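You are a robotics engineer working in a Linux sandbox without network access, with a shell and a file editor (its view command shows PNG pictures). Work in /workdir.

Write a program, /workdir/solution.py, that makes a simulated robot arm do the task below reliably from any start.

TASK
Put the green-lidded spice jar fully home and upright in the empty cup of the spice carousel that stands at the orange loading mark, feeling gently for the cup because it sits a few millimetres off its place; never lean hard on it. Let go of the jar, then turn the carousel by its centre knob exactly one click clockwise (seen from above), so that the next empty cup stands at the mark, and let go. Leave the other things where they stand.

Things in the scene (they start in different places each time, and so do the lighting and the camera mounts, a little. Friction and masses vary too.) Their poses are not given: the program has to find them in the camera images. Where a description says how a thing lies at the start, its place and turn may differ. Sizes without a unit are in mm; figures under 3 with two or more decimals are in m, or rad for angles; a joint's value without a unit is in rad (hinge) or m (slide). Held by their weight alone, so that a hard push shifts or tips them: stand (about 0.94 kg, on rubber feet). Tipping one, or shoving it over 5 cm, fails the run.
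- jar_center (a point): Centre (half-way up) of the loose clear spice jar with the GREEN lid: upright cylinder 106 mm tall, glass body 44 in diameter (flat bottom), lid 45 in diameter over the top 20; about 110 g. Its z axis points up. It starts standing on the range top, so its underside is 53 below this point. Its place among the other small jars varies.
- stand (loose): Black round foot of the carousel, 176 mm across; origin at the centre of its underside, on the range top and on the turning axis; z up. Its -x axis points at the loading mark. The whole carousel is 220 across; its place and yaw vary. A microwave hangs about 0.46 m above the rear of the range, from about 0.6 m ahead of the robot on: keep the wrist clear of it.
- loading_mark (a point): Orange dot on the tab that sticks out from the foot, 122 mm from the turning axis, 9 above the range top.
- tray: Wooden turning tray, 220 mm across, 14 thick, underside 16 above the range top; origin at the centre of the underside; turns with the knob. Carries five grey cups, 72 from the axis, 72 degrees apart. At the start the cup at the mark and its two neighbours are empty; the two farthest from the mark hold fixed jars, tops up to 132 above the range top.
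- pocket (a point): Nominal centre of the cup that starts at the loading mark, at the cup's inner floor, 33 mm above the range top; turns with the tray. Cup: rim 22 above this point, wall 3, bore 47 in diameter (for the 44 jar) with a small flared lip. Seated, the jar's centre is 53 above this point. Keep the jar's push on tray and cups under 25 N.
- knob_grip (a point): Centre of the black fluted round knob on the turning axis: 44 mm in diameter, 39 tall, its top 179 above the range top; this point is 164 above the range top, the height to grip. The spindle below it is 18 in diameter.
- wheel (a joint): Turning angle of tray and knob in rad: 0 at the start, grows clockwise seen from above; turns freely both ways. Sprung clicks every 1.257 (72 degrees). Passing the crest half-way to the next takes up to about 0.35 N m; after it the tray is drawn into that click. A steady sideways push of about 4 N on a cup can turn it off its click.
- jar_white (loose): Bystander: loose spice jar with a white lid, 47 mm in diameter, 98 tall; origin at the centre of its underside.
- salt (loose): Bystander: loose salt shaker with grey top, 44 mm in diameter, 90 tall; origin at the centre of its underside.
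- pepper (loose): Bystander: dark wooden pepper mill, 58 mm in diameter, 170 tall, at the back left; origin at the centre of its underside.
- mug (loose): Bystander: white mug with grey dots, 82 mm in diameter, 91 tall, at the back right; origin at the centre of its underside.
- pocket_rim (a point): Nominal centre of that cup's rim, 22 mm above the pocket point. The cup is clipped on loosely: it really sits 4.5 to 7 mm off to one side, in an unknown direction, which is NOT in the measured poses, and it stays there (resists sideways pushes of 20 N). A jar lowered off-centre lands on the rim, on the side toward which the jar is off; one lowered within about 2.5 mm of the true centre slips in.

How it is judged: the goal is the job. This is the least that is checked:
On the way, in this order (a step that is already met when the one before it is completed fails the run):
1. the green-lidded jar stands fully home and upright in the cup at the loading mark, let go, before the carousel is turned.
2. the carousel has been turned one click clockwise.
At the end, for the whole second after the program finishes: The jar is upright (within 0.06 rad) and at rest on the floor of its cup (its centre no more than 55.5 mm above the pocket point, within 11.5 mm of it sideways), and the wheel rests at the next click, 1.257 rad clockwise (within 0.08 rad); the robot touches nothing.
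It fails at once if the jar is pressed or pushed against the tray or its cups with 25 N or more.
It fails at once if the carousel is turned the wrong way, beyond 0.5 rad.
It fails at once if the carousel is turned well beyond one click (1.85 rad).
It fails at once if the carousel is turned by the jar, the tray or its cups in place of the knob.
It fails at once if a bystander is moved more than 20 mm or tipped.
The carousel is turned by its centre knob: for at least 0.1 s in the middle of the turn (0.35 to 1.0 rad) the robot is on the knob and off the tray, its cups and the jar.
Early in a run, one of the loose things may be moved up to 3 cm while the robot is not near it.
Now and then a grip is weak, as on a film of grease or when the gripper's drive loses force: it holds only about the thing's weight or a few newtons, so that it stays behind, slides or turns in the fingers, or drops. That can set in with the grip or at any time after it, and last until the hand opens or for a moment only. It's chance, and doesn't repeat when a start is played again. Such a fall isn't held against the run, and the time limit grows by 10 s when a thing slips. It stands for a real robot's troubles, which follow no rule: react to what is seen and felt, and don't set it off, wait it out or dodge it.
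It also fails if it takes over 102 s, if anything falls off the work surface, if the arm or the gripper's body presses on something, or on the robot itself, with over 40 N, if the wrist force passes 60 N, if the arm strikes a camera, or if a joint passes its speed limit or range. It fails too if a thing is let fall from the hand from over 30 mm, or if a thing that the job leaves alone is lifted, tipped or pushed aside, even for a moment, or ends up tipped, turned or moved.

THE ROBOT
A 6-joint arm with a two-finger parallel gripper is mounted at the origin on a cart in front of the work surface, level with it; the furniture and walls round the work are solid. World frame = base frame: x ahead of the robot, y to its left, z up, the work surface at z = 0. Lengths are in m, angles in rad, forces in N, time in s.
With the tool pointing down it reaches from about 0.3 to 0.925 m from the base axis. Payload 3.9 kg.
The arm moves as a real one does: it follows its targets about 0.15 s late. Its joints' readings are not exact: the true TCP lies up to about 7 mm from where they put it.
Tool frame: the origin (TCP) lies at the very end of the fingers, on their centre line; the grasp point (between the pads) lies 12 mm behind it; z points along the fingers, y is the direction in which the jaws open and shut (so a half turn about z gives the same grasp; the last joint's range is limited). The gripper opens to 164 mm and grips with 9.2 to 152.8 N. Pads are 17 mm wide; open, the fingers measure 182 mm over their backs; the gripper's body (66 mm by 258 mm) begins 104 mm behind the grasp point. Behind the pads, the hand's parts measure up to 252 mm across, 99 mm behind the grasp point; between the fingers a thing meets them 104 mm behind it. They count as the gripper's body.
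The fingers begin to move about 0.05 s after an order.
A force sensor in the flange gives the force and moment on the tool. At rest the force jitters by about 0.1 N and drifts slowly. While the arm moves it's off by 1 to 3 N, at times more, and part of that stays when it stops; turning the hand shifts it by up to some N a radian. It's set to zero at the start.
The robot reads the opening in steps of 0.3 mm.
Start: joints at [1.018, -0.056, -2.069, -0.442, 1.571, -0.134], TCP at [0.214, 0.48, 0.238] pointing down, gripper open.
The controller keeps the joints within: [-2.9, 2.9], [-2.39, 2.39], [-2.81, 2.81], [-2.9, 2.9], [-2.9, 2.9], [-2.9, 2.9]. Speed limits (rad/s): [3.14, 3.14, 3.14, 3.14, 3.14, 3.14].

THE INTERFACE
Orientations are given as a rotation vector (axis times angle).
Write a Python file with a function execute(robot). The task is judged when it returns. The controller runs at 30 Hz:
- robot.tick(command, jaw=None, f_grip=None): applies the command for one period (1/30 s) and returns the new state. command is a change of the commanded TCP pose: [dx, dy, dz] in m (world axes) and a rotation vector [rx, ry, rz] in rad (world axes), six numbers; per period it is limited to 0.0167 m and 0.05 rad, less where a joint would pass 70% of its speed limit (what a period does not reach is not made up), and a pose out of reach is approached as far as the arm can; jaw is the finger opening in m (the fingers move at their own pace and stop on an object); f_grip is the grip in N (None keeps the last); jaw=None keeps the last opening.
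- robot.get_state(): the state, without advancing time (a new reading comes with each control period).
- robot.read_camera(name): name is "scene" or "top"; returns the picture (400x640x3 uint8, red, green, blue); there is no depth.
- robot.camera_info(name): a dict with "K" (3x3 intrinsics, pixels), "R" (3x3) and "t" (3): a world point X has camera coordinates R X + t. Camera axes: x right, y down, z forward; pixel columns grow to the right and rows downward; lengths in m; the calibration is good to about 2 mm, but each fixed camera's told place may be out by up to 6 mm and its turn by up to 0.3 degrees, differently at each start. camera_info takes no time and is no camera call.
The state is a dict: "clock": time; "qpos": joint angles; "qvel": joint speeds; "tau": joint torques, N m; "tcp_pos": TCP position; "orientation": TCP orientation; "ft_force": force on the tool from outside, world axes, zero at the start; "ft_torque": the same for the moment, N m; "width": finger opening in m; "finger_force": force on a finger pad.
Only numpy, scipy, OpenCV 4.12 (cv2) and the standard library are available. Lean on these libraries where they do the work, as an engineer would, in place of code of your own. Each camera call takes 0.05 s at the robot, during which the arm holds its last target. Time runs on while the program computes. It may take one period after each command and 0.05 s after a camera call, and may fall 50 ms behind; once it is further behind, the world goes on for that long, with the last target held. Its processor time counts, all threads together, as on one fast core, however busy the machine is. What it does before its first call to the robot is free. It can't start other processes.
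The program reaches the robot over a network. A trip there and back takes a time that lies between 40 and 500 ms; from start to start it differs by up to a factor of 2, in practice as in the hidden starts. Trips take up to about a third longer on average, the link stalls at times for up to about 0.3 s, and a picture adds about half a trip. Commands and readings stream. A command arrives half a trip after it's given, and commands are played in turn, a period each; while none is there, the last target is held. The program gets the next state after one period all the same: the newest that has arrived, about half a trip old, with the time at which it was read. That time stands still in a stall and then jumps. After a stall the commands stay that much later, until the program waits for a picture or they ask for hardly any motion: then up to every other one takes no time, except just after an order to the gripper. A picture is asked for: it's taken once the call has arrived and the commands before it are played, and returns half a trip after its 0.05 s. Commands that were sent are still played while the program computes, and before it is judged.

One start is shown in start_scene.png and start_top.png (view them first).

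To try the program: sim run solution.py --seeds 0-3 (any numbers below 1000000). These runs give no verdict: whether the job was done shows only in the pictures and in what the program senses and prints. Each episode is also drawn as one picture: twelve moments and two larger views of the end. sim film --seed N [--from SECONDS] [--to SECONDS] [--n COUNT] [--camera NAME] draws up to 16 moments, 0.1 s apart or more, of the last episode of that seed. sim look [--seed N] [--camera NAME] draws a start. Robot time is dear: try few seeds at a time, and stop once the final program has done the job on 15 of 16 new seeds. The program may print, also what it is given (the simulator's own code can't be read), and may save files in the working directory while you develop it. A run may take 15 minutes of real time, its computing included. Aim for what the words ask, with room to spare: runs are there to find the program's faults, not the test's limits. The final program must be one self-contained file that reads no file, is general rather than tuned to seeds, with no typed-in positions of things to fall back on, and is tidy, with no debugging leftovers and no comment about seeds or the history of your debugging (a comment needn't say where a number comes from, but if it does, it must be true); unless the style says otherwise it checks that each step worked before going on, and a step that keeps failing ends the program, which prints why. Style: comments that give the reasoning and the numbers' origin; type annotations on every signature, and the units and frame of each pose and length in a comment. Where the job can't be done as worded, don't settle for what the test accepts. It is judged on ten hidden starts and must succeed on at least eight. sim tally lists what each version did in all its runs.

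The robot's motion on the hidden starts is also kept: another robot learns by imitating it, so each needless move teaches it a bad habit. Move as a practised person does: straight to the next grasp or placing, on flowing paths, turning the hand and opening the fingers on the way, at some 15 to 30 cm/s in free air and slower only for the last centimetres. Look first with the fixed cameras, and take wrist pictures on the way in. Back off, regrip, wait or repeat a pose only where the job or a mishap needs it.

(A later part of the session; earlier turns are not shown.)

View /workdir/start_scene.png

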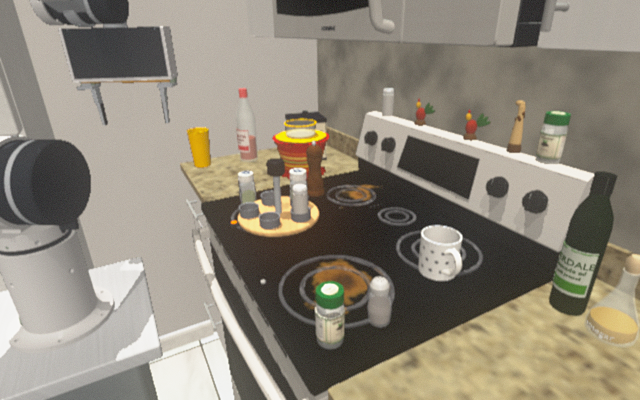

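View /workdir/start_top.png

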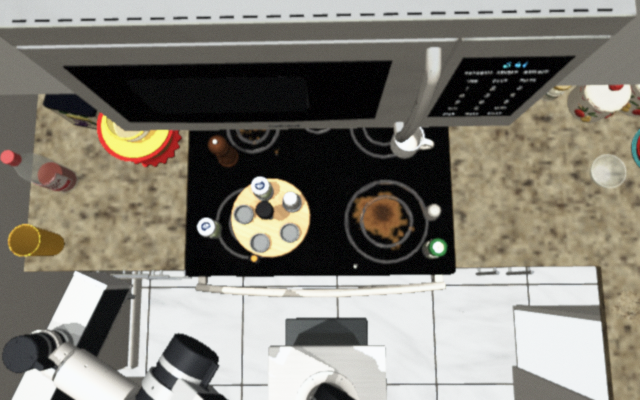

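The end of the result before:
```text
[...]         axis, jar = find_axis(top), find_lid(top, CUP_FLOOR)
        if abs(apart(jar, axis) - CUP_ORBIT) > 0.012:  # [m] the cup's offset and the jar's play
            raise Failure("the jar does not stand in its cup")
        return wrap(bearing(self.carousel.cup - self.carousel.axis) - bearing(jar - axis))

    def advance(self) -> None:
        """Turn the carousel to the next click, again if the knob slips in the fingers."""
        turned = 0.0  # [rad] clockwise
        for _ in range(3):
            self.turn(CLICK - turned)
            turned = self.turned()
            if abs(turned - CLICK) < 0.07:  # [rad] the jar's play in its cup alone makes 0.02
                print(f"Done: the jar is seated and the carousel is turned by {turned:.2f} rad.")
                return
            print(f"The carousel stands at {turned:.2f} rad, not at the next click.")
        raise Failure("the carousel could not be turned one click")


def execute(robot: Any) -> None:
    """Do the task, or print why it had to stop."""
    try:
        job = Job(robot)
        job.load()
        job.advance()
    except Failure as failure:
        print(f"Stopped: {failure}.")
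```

```bash
cd /workdir && sim run solution.py --seeds 100-103 2>&1 | tail -60
```

```bash
cd /workdir && cat solution.py | sed -n 1,430p
```

```bash
cd /workdir && cat solution.py | sed -n 430,900p
```

```text
seed 100: ran (21.35 s, 0.1 s of it while the program computed)
  peaks (forces smoothed over 0.04 s; joint_speed as a share of its limit): {'wrist_N': 13.56, 'joint_speed': 0.4}
  printed:
    The carousel has been moved by 21 mm.
    Done: the jar is seated and the carousel is turned by 1.25 rad.
seed 101: ran (20.45 s, 0.11 s of it while the program computed)
  peaks (forces smoothed over 0.04 s; joint_speed as a share of its limit): {'wrist_N': 15.63, 'joint_speed': 0.36}
  printed:
    The jar has been moved by 30 mm.
    Done: the jar is seated and the carousel is turned by 1.25 rad.
seed 102: ran (21.81 s, 0.1 s of it while the program computed)
  peaks (forces smoothed over 0.04 s; joint_speed as a share of its limit): {'wrist_N': 16.07, 'joint_speed': 0.37}
  printed:
    The jar has been moved by 24 mm.
    The jar is on the rim; feeling on.
    Done: the jar is seated and the carousel is turned by 1.25 rad.
seed 103: ran (20.87 s, 0.12 s of it while the program computed)
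  peaks (forces smoothed over 0.04 s; joint_speed as a share of its limit): {'wrist_N': 10.05, 'joint_speed': 0.36}
  printed:
    The carousel has been moved by 26 mm.
    Done: the jar is seated and the carousel is turned by 1.24 rad.
seed 100 drawn, picture: /workdir/pics/film_51_100.png
seed 101 drawn, picture: /workdir/pics/film_51_101.png
seed 102 drawn, picture: /workdir/pics/film_51_102.png
seed 103 drawn, picture: /workdir/pics/film_51_103.png
4 run
```

```text
"""Seat the green-lidded jar in the carousel's loading cup, then turn the carousel one click.

Units are m, rad, N and s throughout. Two frames are in use, both with x ahead, y left, z up:
  * the arm frame: the base frame as the joint readings give it;
  * the map frame: the base frame as the top camera gives it.
They differ by up to about a centimetre, more than the pads or the cup allow, so the top camera
also measures where the hand is before each fine move. The scene camera can see under the hand; it
is used only for differences (a thing was moved, the jar slid), so that its own errors cancel.
"""
from __future__ import annotations

from dataclasses import dataclass
from typing import Any, Callable

import cv2
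import numpy as np
from scipy.ndimage import convolve1d, uniform_filter1d
from scipy.spatial.transform import Rotation

cv2.setNumThreads(1)  # the processor time of all threads counts

Array = np.ndarray
Feature = Callable[[Array], Array]  # colours (..., 3) -> how much they look like a thing
Leg = tuple[Array, float]  # the hand pose at which it ends (see `pose`), and a speed [m/s]

# Sizes, and heights above the range top [m], from the task's description.
JAR_HEIGHT, LID_RADIUS, LID_HEIGHT = 0.106, 0.0225, 0.020
TRAY_RADIUS, TRAY_BOTTOM, TRAY_TOP = 0.110, 0.016, 0.030
CUP_ORBIT, CUP_RADIUS, CUP_FLOOR, CUP_RIM = 0.072, 0.0265, 0.033, 0.055
MARK_ORBIT, MARK_HEIGHT = 0.122, 0.009
CLICK = 2 * np.pi / 5  # [rad]

# The hand [m, tool frame]. All but the first were measured, in pictures or by touch.
GRASP_BACK = 0.012  # from the TCP back to the grasp point
HAND_TOP, HAND_HALF = 0.250, (0.032, 0.129)  # the body's white top: behind the grasp point; size
SENSOR_BACK = 0.240  # grasp point to force sensor, from moment / force in sideways contacts
WRIST_BACK = 0.300  # grasp point to the part of the wrist that is level with the microwave

# On the knob and in the cup, the pads were felt this far from where the white top puts them.
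PAD_TRIM = np.array([0.0038, 0.0008])  # [m, arm frame]
WRIST_MAX_X = 0.510  # [m, arm frame] keeps the wrist 3 cm short of the microwave's handle
BACK_X = 0.310  # [m, arm frame] off the range top, and just within the arm's inner reach

# Heights of the grasp point above the jar's underside [m].
GRIP_Z = 0.092  # the pads span the whole lid, and the jar hangs upright of itself
LOOK_Z = 0.110  # the finger tips are just beside the lid, which the scene camera still sees
HOVER_Z = 0.150  # the finger tips are well above it and its neighbours
# Heights of the grasp point [m, arm frame].
KNOB_Z = 0.166  # on the knob, with the finger tips 15 mm above the seated jar
CLEAR_Z = 0.212  # finger tips above the knob; a held jar passes 2 cm above the other loose jars

WIDE = 0.118  # [m] jaws that pass the lid even if the jar was moved 3 cm and the hand is 6 mm off
OPEN = 0.068  # [m] jaws with 11 mm to spare on each side of lid or knob
SHUT = 0.030  # [m] well inside any grip
LIGHT = 9.2  # [N] the least grip: ample for 110 g, yet the jar slides at under 20 N, short of 25
FIRM = 22.0  # [N] on the knob: twice the click's 0.35 N m at a friction of 0.75
FAST, SLOW = 0.26, 0.10  # [m/s] in free air; on the last centimetres
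PERIOD = 1 / 30  # [s]

# The arm yields only about 1 mm per 8 N and the link is slow, so no reaction to a force comes in
# time. While feeling, the target therefore never leads the last known height by more than LEAD,
# which caps the push near 14 N however late the readings are.
LEAD = 0.0017  # [m]
RIM_TOUCH = 2.5  # [N] seven times the noise of the vertical force
FLOOR_TOUCH = 4.0  # [N] higher, for the jar may rub on the cup's wall

# The range top [m, map frame], as a grid of (x, y) on which things are searched for.
CELL = 0.002
GRID = np.stack(np.meshgrid(np.arange(0.32, 0.76, CELL), np.arange(-0.44, 0.44, CELL),
                            indexing="ij"), axis=-1)


class Failure(Exception):
    """The job cannot go on."""


class Mishap(Exception):
    """A step went wrong in a way that a fresh look and another try may mend."""


class LeftBehind(Mishap):
    """The fingers slid off the jar as they rose, so it should still stand below them."""


def unit(angle: float | Array) -> Array:
    """Horizontal unit vector(s) at `angle` [rad] from +x."""
    return np.stack([np.cos(angle), np.sin(angle)], axis=-1)


def bearing(vector: Array) -> float:
    """Angle [rad] of a vector's horizontal part from +x."""
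    return float(np.arctan2(vector[1], vector[0]))


def wrap(angle: float) -> float:
    """The same angle [rad] within +-pi."""
    return (angle + np.pi) % (2 * np.pi) - np.pi


def apart(a: Array, b: Array) -> Array:
    """Horizontal distance(s) [m] between points or poses of one frame."""
    return np.linalg.norm(a[..., :2] - b[..., :2], axis=-1)


def share_along(points: Array, start: Array, end: Array) -> Array:
    """How far (0 to 1) from `start` to `end` a leg passes nearest to `points` [m, one frame]."""
    leg = end[:2] - start[:2]
    return np.clip((points - start[:2]) @ leg / max(leg @ leg, 1e-12), 0, 1)


# ---------------------------------------------------------------------------------------- vision

def greenness(rgb: Array) -> Array:
    """Near 1 on the lid and 0 on grey, yellow and brown; a ratio, so shade matters little."""
    excess = rgb[..., 1] - np.maximum(rgb[..., 0], rgb[..., 2])
    return np.clip(excess / (rgb[..., 1] + 20) / 0.25, 0, 1)


def faint_green(rgb: Array) -> Array:
    """Like greenness, but it also answers to a lid that is washed out by glare in the lens."""
    excess = rgb[..., 1] - np.maximum(rgb[..., 0], rgb[..., 2])
    return 0.3 * greenness(rgb) + 0.7 * np.clip((excess + 4) / 16, 0, 1)


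def green_over_red(rgb: Array) -> Array:
    """Less choosy than greenness, but linear, so a pale ground shifts the lid's edge less."""
    return np.clip(rgb[..., 1] - rgb[..., 0], -30, 90) / 40


def greyness(rgb: Array) -> Array:
    """Higher on a cup than on the wood round it; a ratio, so shade matters little."""
    return (rgb[..., 2] - rgb[..., 0]) / (rgb[..., 0] + rgb[..., 2] + 30)


def woodiness(rgb: Array) -> Array:
    """1 on the tray, lit or shaded; 0 on the black range top and on grey."""
    return np.clip((rgb[..., 0] - rgb[..., 2]) / 60, 0, 1)


def redness(rgb: Array) -> Array:
    """Brightness of the red channel, in which the tray and the lid's label have sharp edges."""
    return rgb[..., 0] / 255


def whiteness(rgb: Array) -> Array:
    """Near 1 on white things only."""
    return rgb.min(axis=-1) / 255


def cylinder(centre: Array, radius: float, bottom: float, top: float) -> Array:
    """Points (n, 3) on both rims of an upright cylinder [m, map frame]."""
    rim = centre + radius * unit(np.linspace(0, 2 * np.pi, 48, endpoint=False))
    return np.vstack([np.column_stack([rim, np.full(len(rim), z)]) for z in (bottom, top)])


def lid_shape(centre: Array, base: float) -> Array:
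    """The lid of a jar at `centre` whose underside is at height `base` [m, map frame]."""
    return cylinder(centre, LID_RADIUS, base + JAR_HEIGHT - LID_HEIGHT, base + JAR_HEIGHT)


def tray_shape(axis: Array) -> Array:
    """The tray about `axis` [m, map frame]."""
    return cylinder(axis, TRAY_RADIUS, TRAY_BOTTOM, TRAY_TOP)


def ring_mean(plan: Array, inner: float, outer: float) -> Array:
    """Mean of a picture on GRID over a ring (radii [m]) about each cell."""
    n = int(outer / CELL) + 1
    radius = np.hypot(*np.mgrid[-n:n + 1, -n:n + 1]) * CELL
    ring = ((radius >= inner) & (radius <= outer)).astype(np.float32)
    return cv2.filter2D(plan.astype(np.float32), -1, ring / ring.sum())


class View:
    """One picture with its camera's calibration."""

    ZOOM = 4  # outlines are matched in steps of a quarter of a pixel

    def __init__(self, robot: Any, name: str) -> None:
        self.rgb = robot.read_camera(name).astype(np.float32)
        info = robot.camera_info(name)
        self.K, self.R, self.t = (np.asarray(info[key], float) for key in "KRt")

    def project(self, points: Array) -> Array:
        """Pixels (column, row) of points (..., 3) [m, map frame]."""
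        rays = (points @ self.R.T + self.t) @ self.K.T
        return rays[..., :2] / rays[..., 2:]

    def colours(self, places: Array, height: float) -> Array:
        """Colours at places (rows, columns, 2) on a level plane [m, map frame]."""
        pixels = self.project(np.insert(places, 2, height, axis=-1)).astype(np.float32)
        return cv2.remap(self.rgb, pixels, None, cv2.INTER_LINEAR, borderMode=cv2.BORDER_REPLICATE)

    def match(self, shape: Array, feature: Feature, reach: int,
              about: Array | float = 0.0) -> tuple[Array, float]:
        """Shift [pixels, up to `reach`] that lays a convex shape's outline on the picture.

        `shape` is (n, 3) [m, map frame], and is first shifted by `about` [pixels]. Only the step
        across the outline counts, so a partly hidden thing is still found. The score that is also
        returned is about 0.7 for a step of 1 all round.
        """
        pixels = self.project(shape) + about
        corner = np.floor(pixels.min(axis=0)) - 4
        size = (np.ceil(pixels.max(axis=0)) + 4 - corner).astype(int)
        mask = np.zeros(size[::-1] * self.ZOOM, np.uint8)
        hull = cv2.convexHull(np.round((pixels - corner) * self.ZOOM * 16).astype(np.int32))
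        mask = cv2.fillConvexPoly(mask, hull, 255, cv2.LINE_AA, shift=4).astype(np.float32)
        step = (cv2.GaussianBlur(mask, (0, 0), 0.4 * self.ZOOM)
                - cv2.GaussianBlur(mask, (0, 0), 1.2 * self.ZOOM))
        to_picture = np.column_stack([np.eye(2) / self.ZOOM, corner - reach])
        patch = cv2.warpAffine(self.rgb, to_picture, ((size + 2 * reach) * self.ZOOM).tolist(),
                               flags=cv2.INTER_LINEAR | cv2.WARP_INVERSE_MAP,
                               borderMode=cv2.BORDER_REPLICATE)
        scores = cv2.matchTemplate(feature(patch), 2 * step / np.abs(step).sum(), cv2.TM_CCORR)
        _, best, _, peak = cv2.minMaxLoc(scores)
        # The centroid of the peak's tip places it finer than one step.
        rows, columns = np.indices(scores.shape)
        near = np.hypot(columns - peak[0], rows - peak[1]) < self.ZOOM
        tip = cv2.moments(np.clip(scores - 0.95 * best, 0, None) * near)
        if tip["m00"] > 0:
            peak = (tip["m10"] / tip["m00"], tip["m01"] / tip["m00"])
        return np.array(peak) / self.ZOOM - reach, best

    def metres(self, shape: Array, shift: Array, axes: Array = np.eye(3)[:2]) -> Array:
        """How far [m] along two `axes` (map frame) a shape moves for a `shift` [pixels]."""
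        centre = shape.mean(axis=0)
        slope = (self.project(centre + 1e-3 * axes) - self.project(centre)).T / 1e-3
        return np.linalg.solve(slope, shift)

    def offset(self, shape: Array, feature: Feature, reach: int,
               about: Array | float = 0.0) -> tuple[Array, float]:
        """Like `match`, but the shift is given as a level move (x, y) [m, map frame]."""
        shift, score = self.match(shape, feature, reach, about)
        return self.metres(shape, shift), score


@dataclass
class Carousel:
    """Where the carousel stands."""

    axis: Array  # (x, y) of the turning axis [m, map frame]
    cup: Array  # (x, y) of the loading cup's true centre [m, map frame]
    mark: float  # bearing of the loading mark from the axis [rad]


def find_axis(top: View) -> Array:
    """(x, y) of the turning axis [m, map frame]: the centre of a wooden ring on black."""
    plan = top.colours(GRID, TRAY_TOP)
    wood = (plan[..., 0] > 110) & (greyness(plan) < -0.08)
    fit = ring_mean(wood, 0.100, 0.108) - ring_mean(wood, 0.113, 0.122)
    if fit.max() < 0.3:
        raise Failure("the carousel is not in view")
    axis = GRID[np.unravel_index(fit.argmax(), fit.shape)]
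    return axis + top.offset(cylinder(axis, TRAY_RADIUS, TRAY_TOP - 0.002, TRAY_TOP), redness, 3)[0]


def find_carousel(top: View) -> Carousel:
    """The carousel, from a top picture in which its three front cups are empty."""
    axis = find_axis(top)
    # The mark is a narrow orange peak on its orbit; a burner's brown stain is a broad one.
    angles = np.radians(np.arange(0, 360, 0.5))
    orbits = MARK_ORBIT + np.array([-0.003, 0, 0.003])  # [m]
    colours = top.colours(axis + unit(angles)[:, None] * orbits[:, None], MARK_HEIGHT).mean(axis=1)
    orange = uniform_filter1d(colours[:, 0] - colours[:, 2], 9, mode="wrap")
    orange -= np.maximum(np.roll(orange, 14), np.roll(orange, -14))
    if orange.max() < 25:
        raise Failure("the loading mark is not in view")
    mark = float(angles[orange.argmax()])
    # Shadows pull all cups' outlines the same way by up to 3 mm. The two neighbours sit at their
    # nominal places, so their apparent offset is that pull, and it is taken off.
    places = axis + CUP_ORBIT * unit(mark + CLICK * np.array([0, -1, 1]))
    own, left, right = (top.offset(cylinder(place, CUP_RADIUS, TRAY_TOP, CUP_RIM), greyness, 4)[0]
                        for place in places)
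    return Carousel(axis, places[0] + own - (left + right) / 2, mark)


def find_lid(top: View, base: float) -> Array:
    """(x, y) [m, map frame] of the upright jar, given the height `base` [m] of its underside."""
    green = greenness(top.colours(GRID, base + JAR_HEIGHT))
    fit = ring_mean(green, 0.016, 0.021) - ring_mean(green, 0, 0.009)  # a ring round a pale label
    if fit.max() < 0.45:
        raise Failure("no upright green-lidded jar is in view")
    place = GRID[np.unravel_index(fit.argmax(), fit.shape)]
    label = cylinder(place, 0.0145, base + JAR_HEIGHT, base + JAR_HEIGHT)  # [m] radius as seen
    return place + top.offset(label, redness, 2)[0]


def match_lid(scene: View, shape: Array, reach: int, about: Array | float = 0.0) -> Array | None:
    """Shift [pixels] of the lid from `shape` [m, map frame] as in `View.match`; None if unseen."""
    rough, score = scene.match(shape, faint_green, reach, about)
    if score < 0.16:  # a half-hidden lid in glare scores 0.2, the other jars up to 0.14
        return None
    # The ground behind the lid pulls each measure by up to half a pixel, so both are averaged.
    return rough + scene.match(shape, green_over_red, 2, about + rough)[0] / 2


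def find_clutter(top: View, jar: Array, axis: Array) -> Array:
    """Points (n, 2) on the pale tops of the salt, the white jar and the mug [m, map frame]."""
    plan = top.colours(GRID, 0.095)  # [m] about the height of all three
    pale = (plan.min(axis=-1) > 115) & (np.ptp(plan, axis=-1) < 0.25 * plan.max(axis=-1))
    pale = cv2.morphologyEx(pale.astype(np.uint8), cv2.MORPH_OPEN, np.ones((6, 6), np.uint8))
    points = GRID[pale > 0]
    # The jar's own label and the tray are pale too; so are the floor and the counter [m bounds].
    on_range = (points[:, 0] > 0.36) & (np.abs(points[:, 1]) < 0.33)
    return points[on_range & (apart(points, jar) > 0.03) & (apart(points, axis) > 0.125)]


# ---------------------------------------------------------------------------------------- motion

def pose(place: Array, height: float, yaw: float, lean: float) -> Array:
    """A hand pose: the grasp point's x, y, z [m, arm frame], then yaw and lean [rad].

    At yaw 0 the jaws shut along y. Lean tips the wrist back about the jaws' axis, which leaves
    the pads flat on an upright cylinder.
    """
    return np.array([place[0], place[1], height, yaw, lean])


def at_height(hand: Array, height: float) -> Array:
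    """The same hand pose at another `height` [m, arm frame]."""
    return pose(hand, height, hand[3], hand[4])


def lean_for(place: Array, yaw: float) -> float:
    """Least lean [rad] that keeps the wrist off the microwave at `place` [m, arm frame]."""
    return float(np.arcsin(np.clip((place[0] - WRIST_MAX_X) / (WRIST_BACK * np.cos(yaw)), 0, 0.4)))


class Arm:
    """The robot, with the commanded hand pose kept track of."""

    def __init__(self, robot: Any) -> None:
        self.robot = robot
        self.state = robot.get_state()
        self.readings = [self.state]  # each reading once, however long the link stalls
        self.tcp = np.array(self.state["tcp_pos"])  # commanded [m, arm frame]
        self.rotation = Rotation.from_rotvec(self.state["orientation"])  # commanded, arm frame
        self.target = np.array([*self.position, bearing(self.rotation.apply([1, 0, 0])), 0.0])

    @property
    def position(self) -> Array:
        """The grasp point as last read [m, arm frame]."""
        back = Rotation.from_rotvec(self.state["orientation"]).apply([0, 0, -GRASP_BACK])
        return self.state["tcp_pos"] + back

    @property
    def empty(self) -> bool:
        """Whether the jaws have shut past the size of the jar and the knob."""
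        return self.state["width"] < 0.040

    def white_top(self) -> Array:
        """Corners (4, 3) of the white top of the hand's body, as last read [m, arm frame]."""
        corners = np.array([[sx * HAND_HALF[0], sy * HAND_HALF[1], -HAND_TOP]
                            for sx in (-1, 1) for sy in (-1, 1)])
        return self.position + Rotation.from_rotvec(self.state["orientation"]).apply(corners)

    def step(self, hand: Array, jaw: float | None = None, force: float | None = None) -> None:
        """Command a hand pose for one period, with a jaw opening [m] and grip [N] if given."""
        rotation = Rotation.from_euler("ZYX", [hand[3], -hand[4], np.pi])
        tcp = hand[:3] + rotation.apply([0, 0, GRASP_BACK])
        turn = (rotation * self.rotation.inv()).as_rotvec()
        self.state = self.robot.tick([*(tcp - self.tcp), *turn], jaw=jaw, f_grip=force)
        self.target, self.tcp, self.rotation = hand.copy(), tcp, rotation
        if self.state["clock"] > self.readings[-1]["clock"]:
            self.readings.append(self.state)

    def wait(self, done: Callable[[], bool], limit: float) -> bool:
        """Hold still until `done`, for at most `limit` [s]; say whether it came true."""
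        for _ in range(round(limit / PERIOD)):
            if done():
                return True
            self.step(self.target)
        return done()

    def gather(self, count: int) -> None:
        """Hold still for `count` fresh readings."""
        wanted = len(self.readings) + count
        self.wait(lambda: len(self.readings) >= wanted, count * PERIOD + 1.0)

    def settle(self, within: float) -> None:
        """Hold still until the hand is `within` [m] of its target."""
        if not self.wait(lambda: np.linalg.norm(self.position - self.target[:3]) < within, 3.0):
            raise Failure("the arm does not reach its target")

    def path(self, legs: list[Leg], blend: float) -> Array:
        """Hand poses, one a period, along `legs` from the present target.

        Averaging over `blend` [s] rounds the corners and eases the start and the end.
        """
        corners, times = [self.target], [0.0]
        for end, speed in legs:
            change = end - corners[-1]
            turning = np.linalg.norm(change[3:]) / 1.1  # [rad/s] the command limit is 1.5
            times.append(times[-1] + max(np.linalg.norm(change[:3]) / speed, turning, 1e-3))
            corners.append(end)
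        clock = np.arange(-blend / 2, times[-1] + blend / 2 + PERIOD, PERIOD)
        poses = np.column_stack([np.interp(clock, times, part) for part in np.transpose(corners)])
        window = np.hanning(2 * round(blend / 2 / PERIOD) + 1)
        return convolve1d(poses, window / window.sum(), axis=0, mode="nearest")[1:]

    def move(self, legs: list[Leg], jaw: float | None = None, blend: float = 0.4,
             check: Callable[[], None] = lambda: None) -> None:
        """Run along `legs` in one flow, setting the `jaw` [m] on the way; `check` may raise."""
        for hand in self.path(legs, blend):
            self.step(hand, jaw)
            jaw = None
            check()

    def close_in(self, legs: list[Leg], blend: float) -> None:
        """Run along `legs` to the jar or the knob, narrowing the jaws as the hand nears it.

        The jaws narrow no faster than the way that is left, so neither finger meets it early.
        """
        for hand in self.path(legs, blend):
            self.step(hand, min(OPEN + 2 * apart(self.position, legs[-1][0]), WIDE))

    def look(self, camera: str) -> View:
        """Take a picture, and the reading that goes with it."""
        view = View(self.robot, camera)
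        self.state = self.robot.get_state()
        return view

    def wrench(self, count: int, skip: int = 0) -> Array:
        """Mean force [N] and moment [N m] (arm frame) of `count` readings, but the last `skip`."""
        chosen = self.readings[-(count + skip):][:count]
        return np.mean([[*each["ft_force"], *each["ft_torque"]] for each in chosen], axis=0)

    def lever(self, below: float) -> Array:
        """From the sensor to the point `below` [m] under the grasp point [m, arm frame]."""
        return self.rotation.apply([0, 0, SENSOR_BACK]) - [0, 0, below]
```

```text
        return self.rotation.apply([0, 0, SENSOR_BACK]) - [0, 0, below]

    def push(self, tare: Array, below: float, slack: float) -> Array:
        """Sideways push (x, y) [N, arm frame] beyond `slack` [N], `below` [m] the grasp point.

        It is worked out from the moment, which on this long lever is ten times less noisy than
        the force. `tare` is the wrench in free air. It is capped at 8 N to keep yielding smooth.
        """
        load, lever = self.wrench(2) - tare, self.lever(below)
        push = (np.array([load[4], -load[3]]) + lever[:2] * load[2]) / lever[2]
        size = max(float(np.linalg.norm(push)), 1e-6)
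        return push / size * np.clip(size - slack, 0, 8)

    def grip(self) -> bool:
        """Grip the jar or the knob lightly, once more if the force is lacking; say if it holds."""
        for _ in range(3):
            self.step(self.target, SHUT, LIGHT)
            self.wait(lambda: self.state["width"] < 0.047, 1.5)
            if self.wait(lambda: self.empty or self.state["finger_force"] > 0.8 * LIGHT, 0.5):
                return not self.empty and self.state["width"] < 0.047
            self.release()
        return False

    def release(self, opening: float = OPEN, clear: float = 0.050) -> None:
        """Open the jaws to `opening` [m], and wait until they are `clear` [m] apart."""
        self.step(self.target, opening)
        if not self.wait(lambda: self.state["width"] > clear, 2.5):
            raise Failure("the jaws do not open")


# ------------------------------------------------------------------------------------------- job

class CupSearch:
    """A belief over where the hand must be for the jar to slip into the cup."""

    STEP = 0.0005  # [m]
    CAPTURE = 0.003  # [m] the flared lip guides the jar in from this far off

    def __init__(self, seen: Array) -> None:
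        """Start from the cameras' estimate `seen` (x, y) [m, arm frame], good to a few mm."""
        away = np.stack(np.mgrid[-24:25, -24:25], axis=-1) * self.STEP
        self.spots = seen + away  # [m, arm frame]
        self.belief = (1 + np.sum(away ** 2, axis=-1) / 0.0035 ** 2) ** -2.0
        self.aim = seen  # (x, y) to try next [m, arm frame]

    def missed(self, tried: Array, contact: Array) -> None:
        """At `tried` [m, arm frame] the rim bore on the jar at `contact` [m] from its centre."""
        off = tried - self.spots
        distance = np.linalg.norm(off, axis=-1) + 1e-9
        # The rim bears about 14 mm out on the side to which the jar is off, and the sensor's
        # noise blurs that point by as much: only a hint, so its weight is bounded.
        self.belief *= np.exp(np.clip(off @ contact / distance / 0.014, -1, 1))
        self.belief[distance < self.CAPTURE] *= 0.03
        size = 2 * round(self.CAPTURE / self.STEP) + 1
        disc = cv2.getStructuringElement(cv2.MORPH_ELLIPSE, (size, size)).astype(float)
        chance = cv2.filter2D(self.belief, -1, disc)
        self.aim = self.spots[np.unravel_index(chance.argmax(), chance.shape)]


class Job:
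    """The steps of the task, and what is known of the scene."""

    def __init__(self, robot: Any) -> None:
        self.arm = Arm(robot)
        top, scene = self.arm.look("top"), self.arm.look("scene")
        self.offset = np.zeros(2)  # map frame minus arm frame (x, y) near the hand [m]
        self.locate_hand(top)
        self.carousel = find_carousel(top)
        # Where the scene camera shows the tray, against where the map puts it [pixels].
        self.tray_bias = scene.match(tray_shape(self.carousel.axis), woodiness, 12)[0]
        self.locate_jar(top, scene)

    def locate_hand(self, top: View) -> None:
        """Measure the offset of the two frames about here; keep the last if the hand is hidden."""
        offset, score = top.offset(self.arm.white_top(), whiteness, 10)
        if score > 0.1:
            self.offset = offset + PAD_TRIM

    def locate_jar(self, top: View, scene: View) -> None:
        """Find the loose jar and its neighbours in two pictures with the arm out of the way."""
        self.jar, self.base = find_lid(top, 0.0), 0.0  # (x, y); underside's height [m, map frame]
        if apart(self.jar, self.carousel.axis) < TRAY_RADIUS:  # it fell there: in a cup, or on one
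            seen = self.lid_off(scene, find_lid(top, CUP_FLOOR), CUP_FLOOR, 0.0)
            self.base = CUP_RIM if seen is None else CUP_FLOOR + seen[1]
            self.jar = find_lid(top, self.base)
        self.clutter = find_clutter(top, self.jar, self.carousel.axis)
        bias = match_lid(scene, lid_shape(self.jar, self.base), 5, self.tray_bias)
        self.lid_bias = self.tray_bias if bias is None else self.tray_bias + bias  # [pixels]

    def lid_off(self, scene: View, place: Array, base: float, yaw: float) -> Array | None:
        """How far [m] a jar at the carousel is from `place` and `base` [m, map frame], if seen.

        One camera gives two directions only: along the bearing `yaw` [rad], and up.
        """
        shape = lid_shape(place, base)
        shift = match_lid(scene, shape, 17, self.tray_bias)
        if shift is None:
            return None
        along, up = scene.metres(shape, shift, np.array([[*unit(yaw), 0], [0, 0, 1]]))
        # Against the cup's floor as felt, this match reads 1.2 mm low. A match more than 15 mm
        # aside would be off the pads, so it is not trusted.
        return np.array([along, up + 0.0012]) if abs(along) < 0.015 else None

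    def follow_carousel(self, scene: View) -> None:
        """Update the carousel's place if it has been shifted."""
        old = self.carousel
        moved = np.zeros(2)  # [m, map frame]
        for reach in (20, 2):  # the second pass takes out the error of perspective
            step, score = scene.offset(tray_shape(old.axis + moved), woodiness, reach,
                                       self.tray_bias)
            moved += step
        if score > 0.15 and np.linalg.norm(moved) > 0.003:  # [m] well beyond the match's error
            self.carousel = Carousel(old.axis + moved, old.cup + moved, old.mark)
            print(f"The carousel has been moved by {np.linalg.norm(moved) * 1e3:.0f} mm.")

    def follow_jar(self, scene: View) -> None:
        """Update the standing jar's place if it has been shifted."""
        moved = np.zeros(2)  # [m, map frame]
        for reach in (24, 3):
            shape = lid_shape(self.jar + moved, self.base)
            shift = match_lid(scene, shape, reach, self.lid_bias)
            if shift is None or (reach > 3 and np.linalg.norm(shift) < 1.2):
                return  # hidden, or no more than the hand's shadow explains
            moved += scene.metres(shape, shift)
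        if np.linalg.norm(moved) > 0.045:  # [m] too far for a shove: something else was matched
            raise Mishap("the jar is not where it was")
        self.jar = self.jar + moved
        print(f"The jar has been moved by {np.linalg.norm(moved) * 1e3:.0f} mm.")

    def skirt(self, start: Array, end: Array, clearance: float) -> list[Array]:
        """The hand pose, if one is needed, that takes a leg round the front of the knob.

        `start` and `end` are hand poses; `clearance` [m] is kept from the turning axis.
        """
        axis = self.carousel.axis - self.offset
        share = share_along(axis, start, end)
        via = start + share * (end - start)
        if apart(via, axis) >= clearance or not 0.05 < share < 0.9:
            return []
        side = unit(bearing(end - start) + np.pi / 2)
        via[:2] = axis - np.sign(side[0]) * side * clearance
        return [via]

    def grasp_yaw(self) -> float:
        """Yaw [rad] for picking that keeps the fingers away from the jar's neighbours."""
        if self.base > 0:  # on the carousel, the jaws must lie across the radius
            return wrap(2 * bearing(self.jar - self.carousel.axis)) / 2
        # A slightly negative yaw shuts the jaws nearly along the scene camera's line of sight, so
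        # they centre the jar in the direction in which that camera measures worst. Near the
        # microwave it matters more, for there the long hand must lie parallel to its front.
        yaws = np.linspace(-0.7, 0.7, 29)
        cost = np.abs(yaws + 0.1) * (0.04 if self.jar[0] > WRIST_MAX_X else 0.02)  # [m per rad]
        if len(self.clutter):
            across = (WIDE / 2 + 0.005) * unit(yaws + np.pi / 2)
            fingers = self.jar + np.stack([across, -across])
            room = apart(fingers[:, :, None], self.clutter).min(axis=(0, 2))
            cost -= np.minimum(room, 0.045)  # [m] enough even if a neighbour is moved by 3 cm
        return float(yaws[cost.argmin()])

    def over_jar(self, height: float, yaw: float) -> Array:
        """Hand pose at `yaw` [rad], with the grasp point `height` [m] over the jar's underside."""
        # The lean is kept as far as the cup. It draws the wrist in, and the elbow reaches its
        # limit when that comes within about 0.35 m of the base.
        most = np.clip((np.linalg.norm(self.carousel.cup) - 0.36) / WRIST_BACK, 0, 0.2)
        lean = min(max(lean_for(self.jar, yaw), lean_for(self.carousel.cup, 0)), most)
        return pose(self.jar - self.offset, self.base + height, yaw, lean)

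    def pick(self) -> None:
        """Go to the jar, look once more with the fingers wide beside it, and grip its lid."""
        arm, yaw = self.arm, self.grasp_yaw()
        hover = self.over_jar(HOVER_Z, yaw)
        # The wide fingers pass 15 cm from the axis: clear of the knob even if it has been moved.
        route = [(hand, FAST) for hand in [*self.skirt(arm.target, hover, 0.15), hover]]
        arm.move([*route, (self.over_jar(LOOK_Z, yaw), SLOW)], jaw=WIDE)
        scene = arm.look("scene")  # first, for the hand must be at rest in the other picture
        self.locate_hand(arm.look("top"))
        self.follow_jar(scene)
        grasp = self.over_jar(GRIP_Z, yaw)
        arm.close_in([(grasp, SLOW)], blend=0.3)
        arm.wait(lambda: apart(arm.position, grasp) < 0.006, 1.0)
        arm.step(grasp, SHUT, LIGHT)
        self.follow_carousel(arm.look("scene"))  # while the jaws shut
        if not arm.grip():
            raise Mishap("the jaws got no hold of the jar")

    def check_held(self) -> None:
        """Raise a Mishap if the jar has gone from the fingers."""
        if self.arm.empty:
            if self.base == 0 and apart(self.arm.position, self.jar - self.offset) < 0.010:
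                raise LeftBehind("the jar stayed behind")
            raise Mishap("the jar slipped out of the fingers")

    def passes_bystander(self, start: Array, end: Array) -> bool:
        """Whether a jar carried between two hand poses comes within 4 cm of a bystander ahead."""
        clutter = self.clutter - self.offset
        share = share_along(clutter, start, end)
        gap = apart(clutter, start + np.outer(share, end - start)) - LID_RADIUS
        return bool(np.any((share > 0) & (gap < 0.04)))

    def carry(self) -> None:
        """Take the jar to just above the loading cup."""
        arm, carousel = self.arm, self.carousel
        # Jaws roughly across the radius leave room for the knob. At 27 mm above the rims the jar
        # clears them even if it slides down as far as the finger tips.
        end = pose(carousel.cup - self.offset, CUP_RIM + 0.027 + GRIP_Z,
                   0.5 * wrap(carousel.mark - np.pi), arm.target[4])
        lifted = at_height(arm.target, end[2])
        route = [lifted, *self.skirt(lifted, end, TRAY_RADIUS + 0.005), end]
        if any(self.passes_bystander(a, b) for a, b in zip(route, route[1:])):
            route = [at_height(hand, CLEAR_Z) for hand in route] + [end]
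        arm.move([(hand, FAST) for hand in route], check=self.check_held)

    def jar_in_hand(self, scene: View, hang: float) -> tuple[Array, float]:
        """The held jar's offset (x, y) from the grasp point, and how far below it its underside is.

        Both are in [m, arm frame]; `hang` is the latter as known so far. The jaws fix the jar
        sideways, so it can only be off along the pads or in height.
        """
        here, yaw = self.arm.position, self.arm.target[3]
        seen = self.lid_off(scene, here[:2] + self.offset, here[2] - hang, yaw)
        if seen is None:
            return np.zeros(2), hang
        along = seen[0] - np.clip(seen[0], -0.001, 0.001)  # the first mm may be the match's error
        return along * unit(yaw), hang - seen[1]

    def feel_down(self, lowest: float, hang: float, tare: Array, touch: float,
                  speed: float | None = None) -> bool:
        """Lower the jar's underside to `lowest` [m, arm frame]; say if `touch` [N] stops it first.

        The underside is `hang` [m] below the grasp point, and `tare` is the wrench in free air.
        Without a `speed` [m/s] the descent is held to LEAD. All the while the hand yields to the
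        cup's lip and wall, long before the 4 N that would turn the tray off its click.
        """
        arm = self.arm
        for _ in range(round(8 / PERIOD)):
            self.check_held()
            pressed = [each["ft_force"][2] - tare[2] > touch for each in arm.readings[-4:]]
            if all(pressed):  # a jar that slides off the lip presses only for a moment
                return True
            hand, creep = arm.target.copy(), arm.position[2] - LEAD
            if pressed[-1]:
                hand[2] = max(hand[2], creep)
            elif (arm.position[2] if speed is None else hand[2]) < lowest + hang:
                return False
            elif speed is None:
                hand[2] = np.clip(creep, hand[2] - 0.0005, hand[2])
            else:
                hand[2] -= speed * PERIOD
            hand[:2] += arm.push(tare, hang, slack=0.4) * 0.0015 * PERIOD  # 1.5 mm/s per N
            arm.step(hand)
        raise Failure("the arm does not go down")

    def lower(self, hang: float) -> bool:
        """Lower the jar, its underside `hang` [m] below the grasp point; say whether it touched.

        It creeps only past the rim and on to the floor, whose heights are known to about 2 mm.
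        """
        self.arm.settle(0.003)
        tare = self.arm.wrench(4)
        return (self.feel_down(CUP_RIM - 0.003, hang, tare, RIM_TOUCH)
                or self.feel_down(CUP_FLOOR + 0.0035, hang, tare, FLOOR_TOUCH, speed=0.035)
                or self.feel_down(CUP_FLOOR - 0.005, hang, tare, FLOOR_TOUCH))

    def rim_contact(self, hang: float) -> Array:
        """Where the rim bears on the jar's underside, `hang` [m] below the grasp point.

        The answer is (x, y) from the jar's centre [m, arm frame].
        """
        arm = self.arm
        free = arm.wrench(10, skip=6)  # just before the touch, for the sensor's error wanders
        arm.gather(11)
        load, lever = arm.wrench(10) - free, arm.lever(hang)
        point = (np.array([-load[4], load[3]]) + lever[2] * load[:2]) / max(load[2], RIM_TOUCH)
        return point - lever[:2]

    def seat(self) -> None:
        """Feel for the cup, lower the jar to its floor and let go."""
        arm = self.arm
        arm.settle(0.003)
        self.locate_hand(arm.look("top"))
        scene = arm.look("scene")
        self.check_held()
        self.follow_carousel(scene)
        aside, hang = self.jar_in_hand(scene, GRIP_Z)
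        yaw, lean = arm.target[3:]
        search = CupSearch(self.carousel.cup - self.offset - aside)
        # In line with the cup by 12 mm above its rim, then straight down to 2 mm above it.
        arm.move([(pose(search.aim, CUP_RIM + 0.012 + hang, yaw, lean), SLOW),
                  (pose(search.aim, CUP_RIM + 0.002 + hang, yaw, lean), SLOW / 2)],
                 blend=0.3, check=self.check_held)
        for _ in range(16):
            touched = self.lower(hang)
            on_rim = touched and arm.position[2] - hang > CUP_RIM - 0.006  # [m] rim or lip
            contact = self.rim_contact(hang) if on_rim else np.zeros(2)
            arm.step(at_height(arm.target, arm.position[2]))  # stop pressing
            # The jar may have slid in the fingers, so a picture must confirm how deep it is.
            hang = self.jar_in_hand(arm.look("scene"), hang)[1]
            if arm.position[2] - hang < CUP_FLOOR + 0.005:
                arm.release()
                return
            if not touched:  # the fingers slid down the jar: take a fresh grip where it stands
                arm.release()
                if not arm.grip():
                    raise Mishap("the jar slipped on the rim")
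            if on_rim or not touched:
                print("The jar is on the rim; feeling on.")
                search.missed(arm.target[:2], contact)
            else:  # it stuck half-way: this is the place, and the hand has yielded towards it
                search.aim = arm.target[:2]
            clear = CUP_RIM + 0.0025 + hang  # [m, arm frame] the jar just off the rim
            arm.move([(at_height(arm.target, clear), 0.03),
                      (pose(search.aim, clear, yaw, lean), 0.03)], blend=0.2, check=self.check_held)
            arm.gather(6)  # for the arm to come off the rim before the sensor is zeroed
        raise Failure("the jar does not go into the cup")

    def look_again(self) -> None:
        """Withdraw to where the arm hides nothing on the range top, and find the jar anew."""
        arm = self.arm
        arm.release(WIDE)
        above = at_height(arm.target, max(arm.target[2], CUP_FLOOR + HOVER_Z))
        arm.move([(above, FAST), (pose(np.array([BACK_X, above[1]]), CLEAR_Z, 0, 0), FAST)])
        scene, top = arm.look("scene"), arm.look("top")
        self.follow_carousel(scene)
        self.locate_jar(top, scene)

    def load(self) -> None:
        """Bring the jar home in the loading cup, picking it up again if it slips."""
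        for _ in range(6):
            try:
                self.pick()
                self.carry()
                self.seat()
                return
            except LeftBehind as mishap:
                print(f"Gripping again: {mishap}.")
                self.arm.release(WIDE, clear=0.090)
            except Mishap as mishap:
                print(f"Looking again: {mishap}.")
                self.look_again()
                if apart(self.jar, self.carousel.cup) < 0.008 and self.base < CUP_FLOOR + 0.005:
                    return  # it fell home
        raise Failure("the jar could not be brought to the cup")

    def twist(self, angle: float, tare: Array) -> None:
        """Turn the lightly gripped knob clockwise by `angle` [rad]; `tare` is the free wrench.

        The stand only rests on its feet, so the hand yields to sideways pushes: slowly, for with
        this stiff arm and slow link a quicker answer would overshoot.
        """
        arm = self.arm
        ease = 0.0004 * PERIOD  # [m per N] each period
        for _ in range(round(1 / PERIOD)):
            push = arm.push(tare, 0.0, slack=1.5)
            if np.linalg.norm(push) < 3:  # [N] centred well enough to squeeze
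                break
            arm.step(arm.target + [*(push * ease), 0, 0, 0])
        arm.step(arm.target, SHUT, FIRM)
        yielded = np.zeros(2)  # [m, arm frame]
        for hand in arm.path([(arm.target - [0, 0, 0, angle, 0], FAST)], blend=0.5):
            yielded += arm.push(tare, 0.0, slack=1.5) * ease
            arm.step(hand + [*yielded, 0, 0, 0])
        arm.gather(3)  # the arm is still catching up

    def turn(self, angle: float) -> None:
        """Grip the knob, turn it clockwise by `angle` [rad], let go and withdraw."""
        arm = self.arm
        axis = self.carousel.axis - self.offset  # [m, arm frame]
        # Turning evenly about yaw 0 keeps the lean pointing away from the microwave throughout,
        # and sliding the open fingers on and off from the side keeps the hand's body below it.
        yaw = angle / 2
        lean = lean_for(axis, yaw)
        arm.close_in([(at_height(arm.target, max(arm.target[2], KNOB_Z + 0.002)), FAST),
                      (pose(axis, KNOB_Z, yaw, lean), 1.5 * SLOW)], blend=0.4)
        arm.settle(0.003)
        tare = arm.wrench(3)
        if arm.grip():
            self.twist(angle, tare)
        arm.release(WIDE, clear=0.060)
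        # From 19 cm short of the axis the hand no longer hides the jar from the top camera.
        arm.move([(pose(np.array([max(BACK_X, axis[0] - 0.19), axis[1]]), CLEAR_Z, 0, 0), FAST)])

    def turned(self) -> float:
        """How far [rad] the seated jar has gone round clockwise, as the top camera shows it."""
        self.arm.settle(0.02)
        top = self.arm.look("top")
        axis, jar = find_axis(top), find_lid(top, CUP_FLOOR)
        if abs(apart(jar, axis) - CUP_ORBIT) > 0.012:  # [m] the cup's offset and the jar's play
            raise Failure("the jar does not stand in its cup")
        return wrap(bearing(self.carousel.cup - self.carousel.axis) - bearing(jar - axis))

    def advance(self) -> None:
        """Turn the carousel to the next click, again if the knob slips in the fingers."""
        turned = 0.0  # [rad] clockwise
        for _ in range(3):
            self.turn(CLICK - turned)
            turned = self.turned()
            if abs(turned - CLICK) < 0.07:  # [rad] the jar's play in its cup alone makes 0.02
                print(f"Done: the jar is seated and the carousel is turned by {turned:.2f} rad.")
                return
            print(f"The carousel stands at {turned:.2f} rad, not at the next click.")
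        raise Failure("the carousel could not be turned one click")


def execute(robot: Any) -> None:
    """Do the task, or print why it had to stop."""
    try:
        job = Job(robot)
        job.load()
        job.advance()
    except Failure as failure:
        print(f"Stopped: {failure}.")
```

View /workdir/pics/film_51_100.png

View /workdir/pics/film_51_102.png

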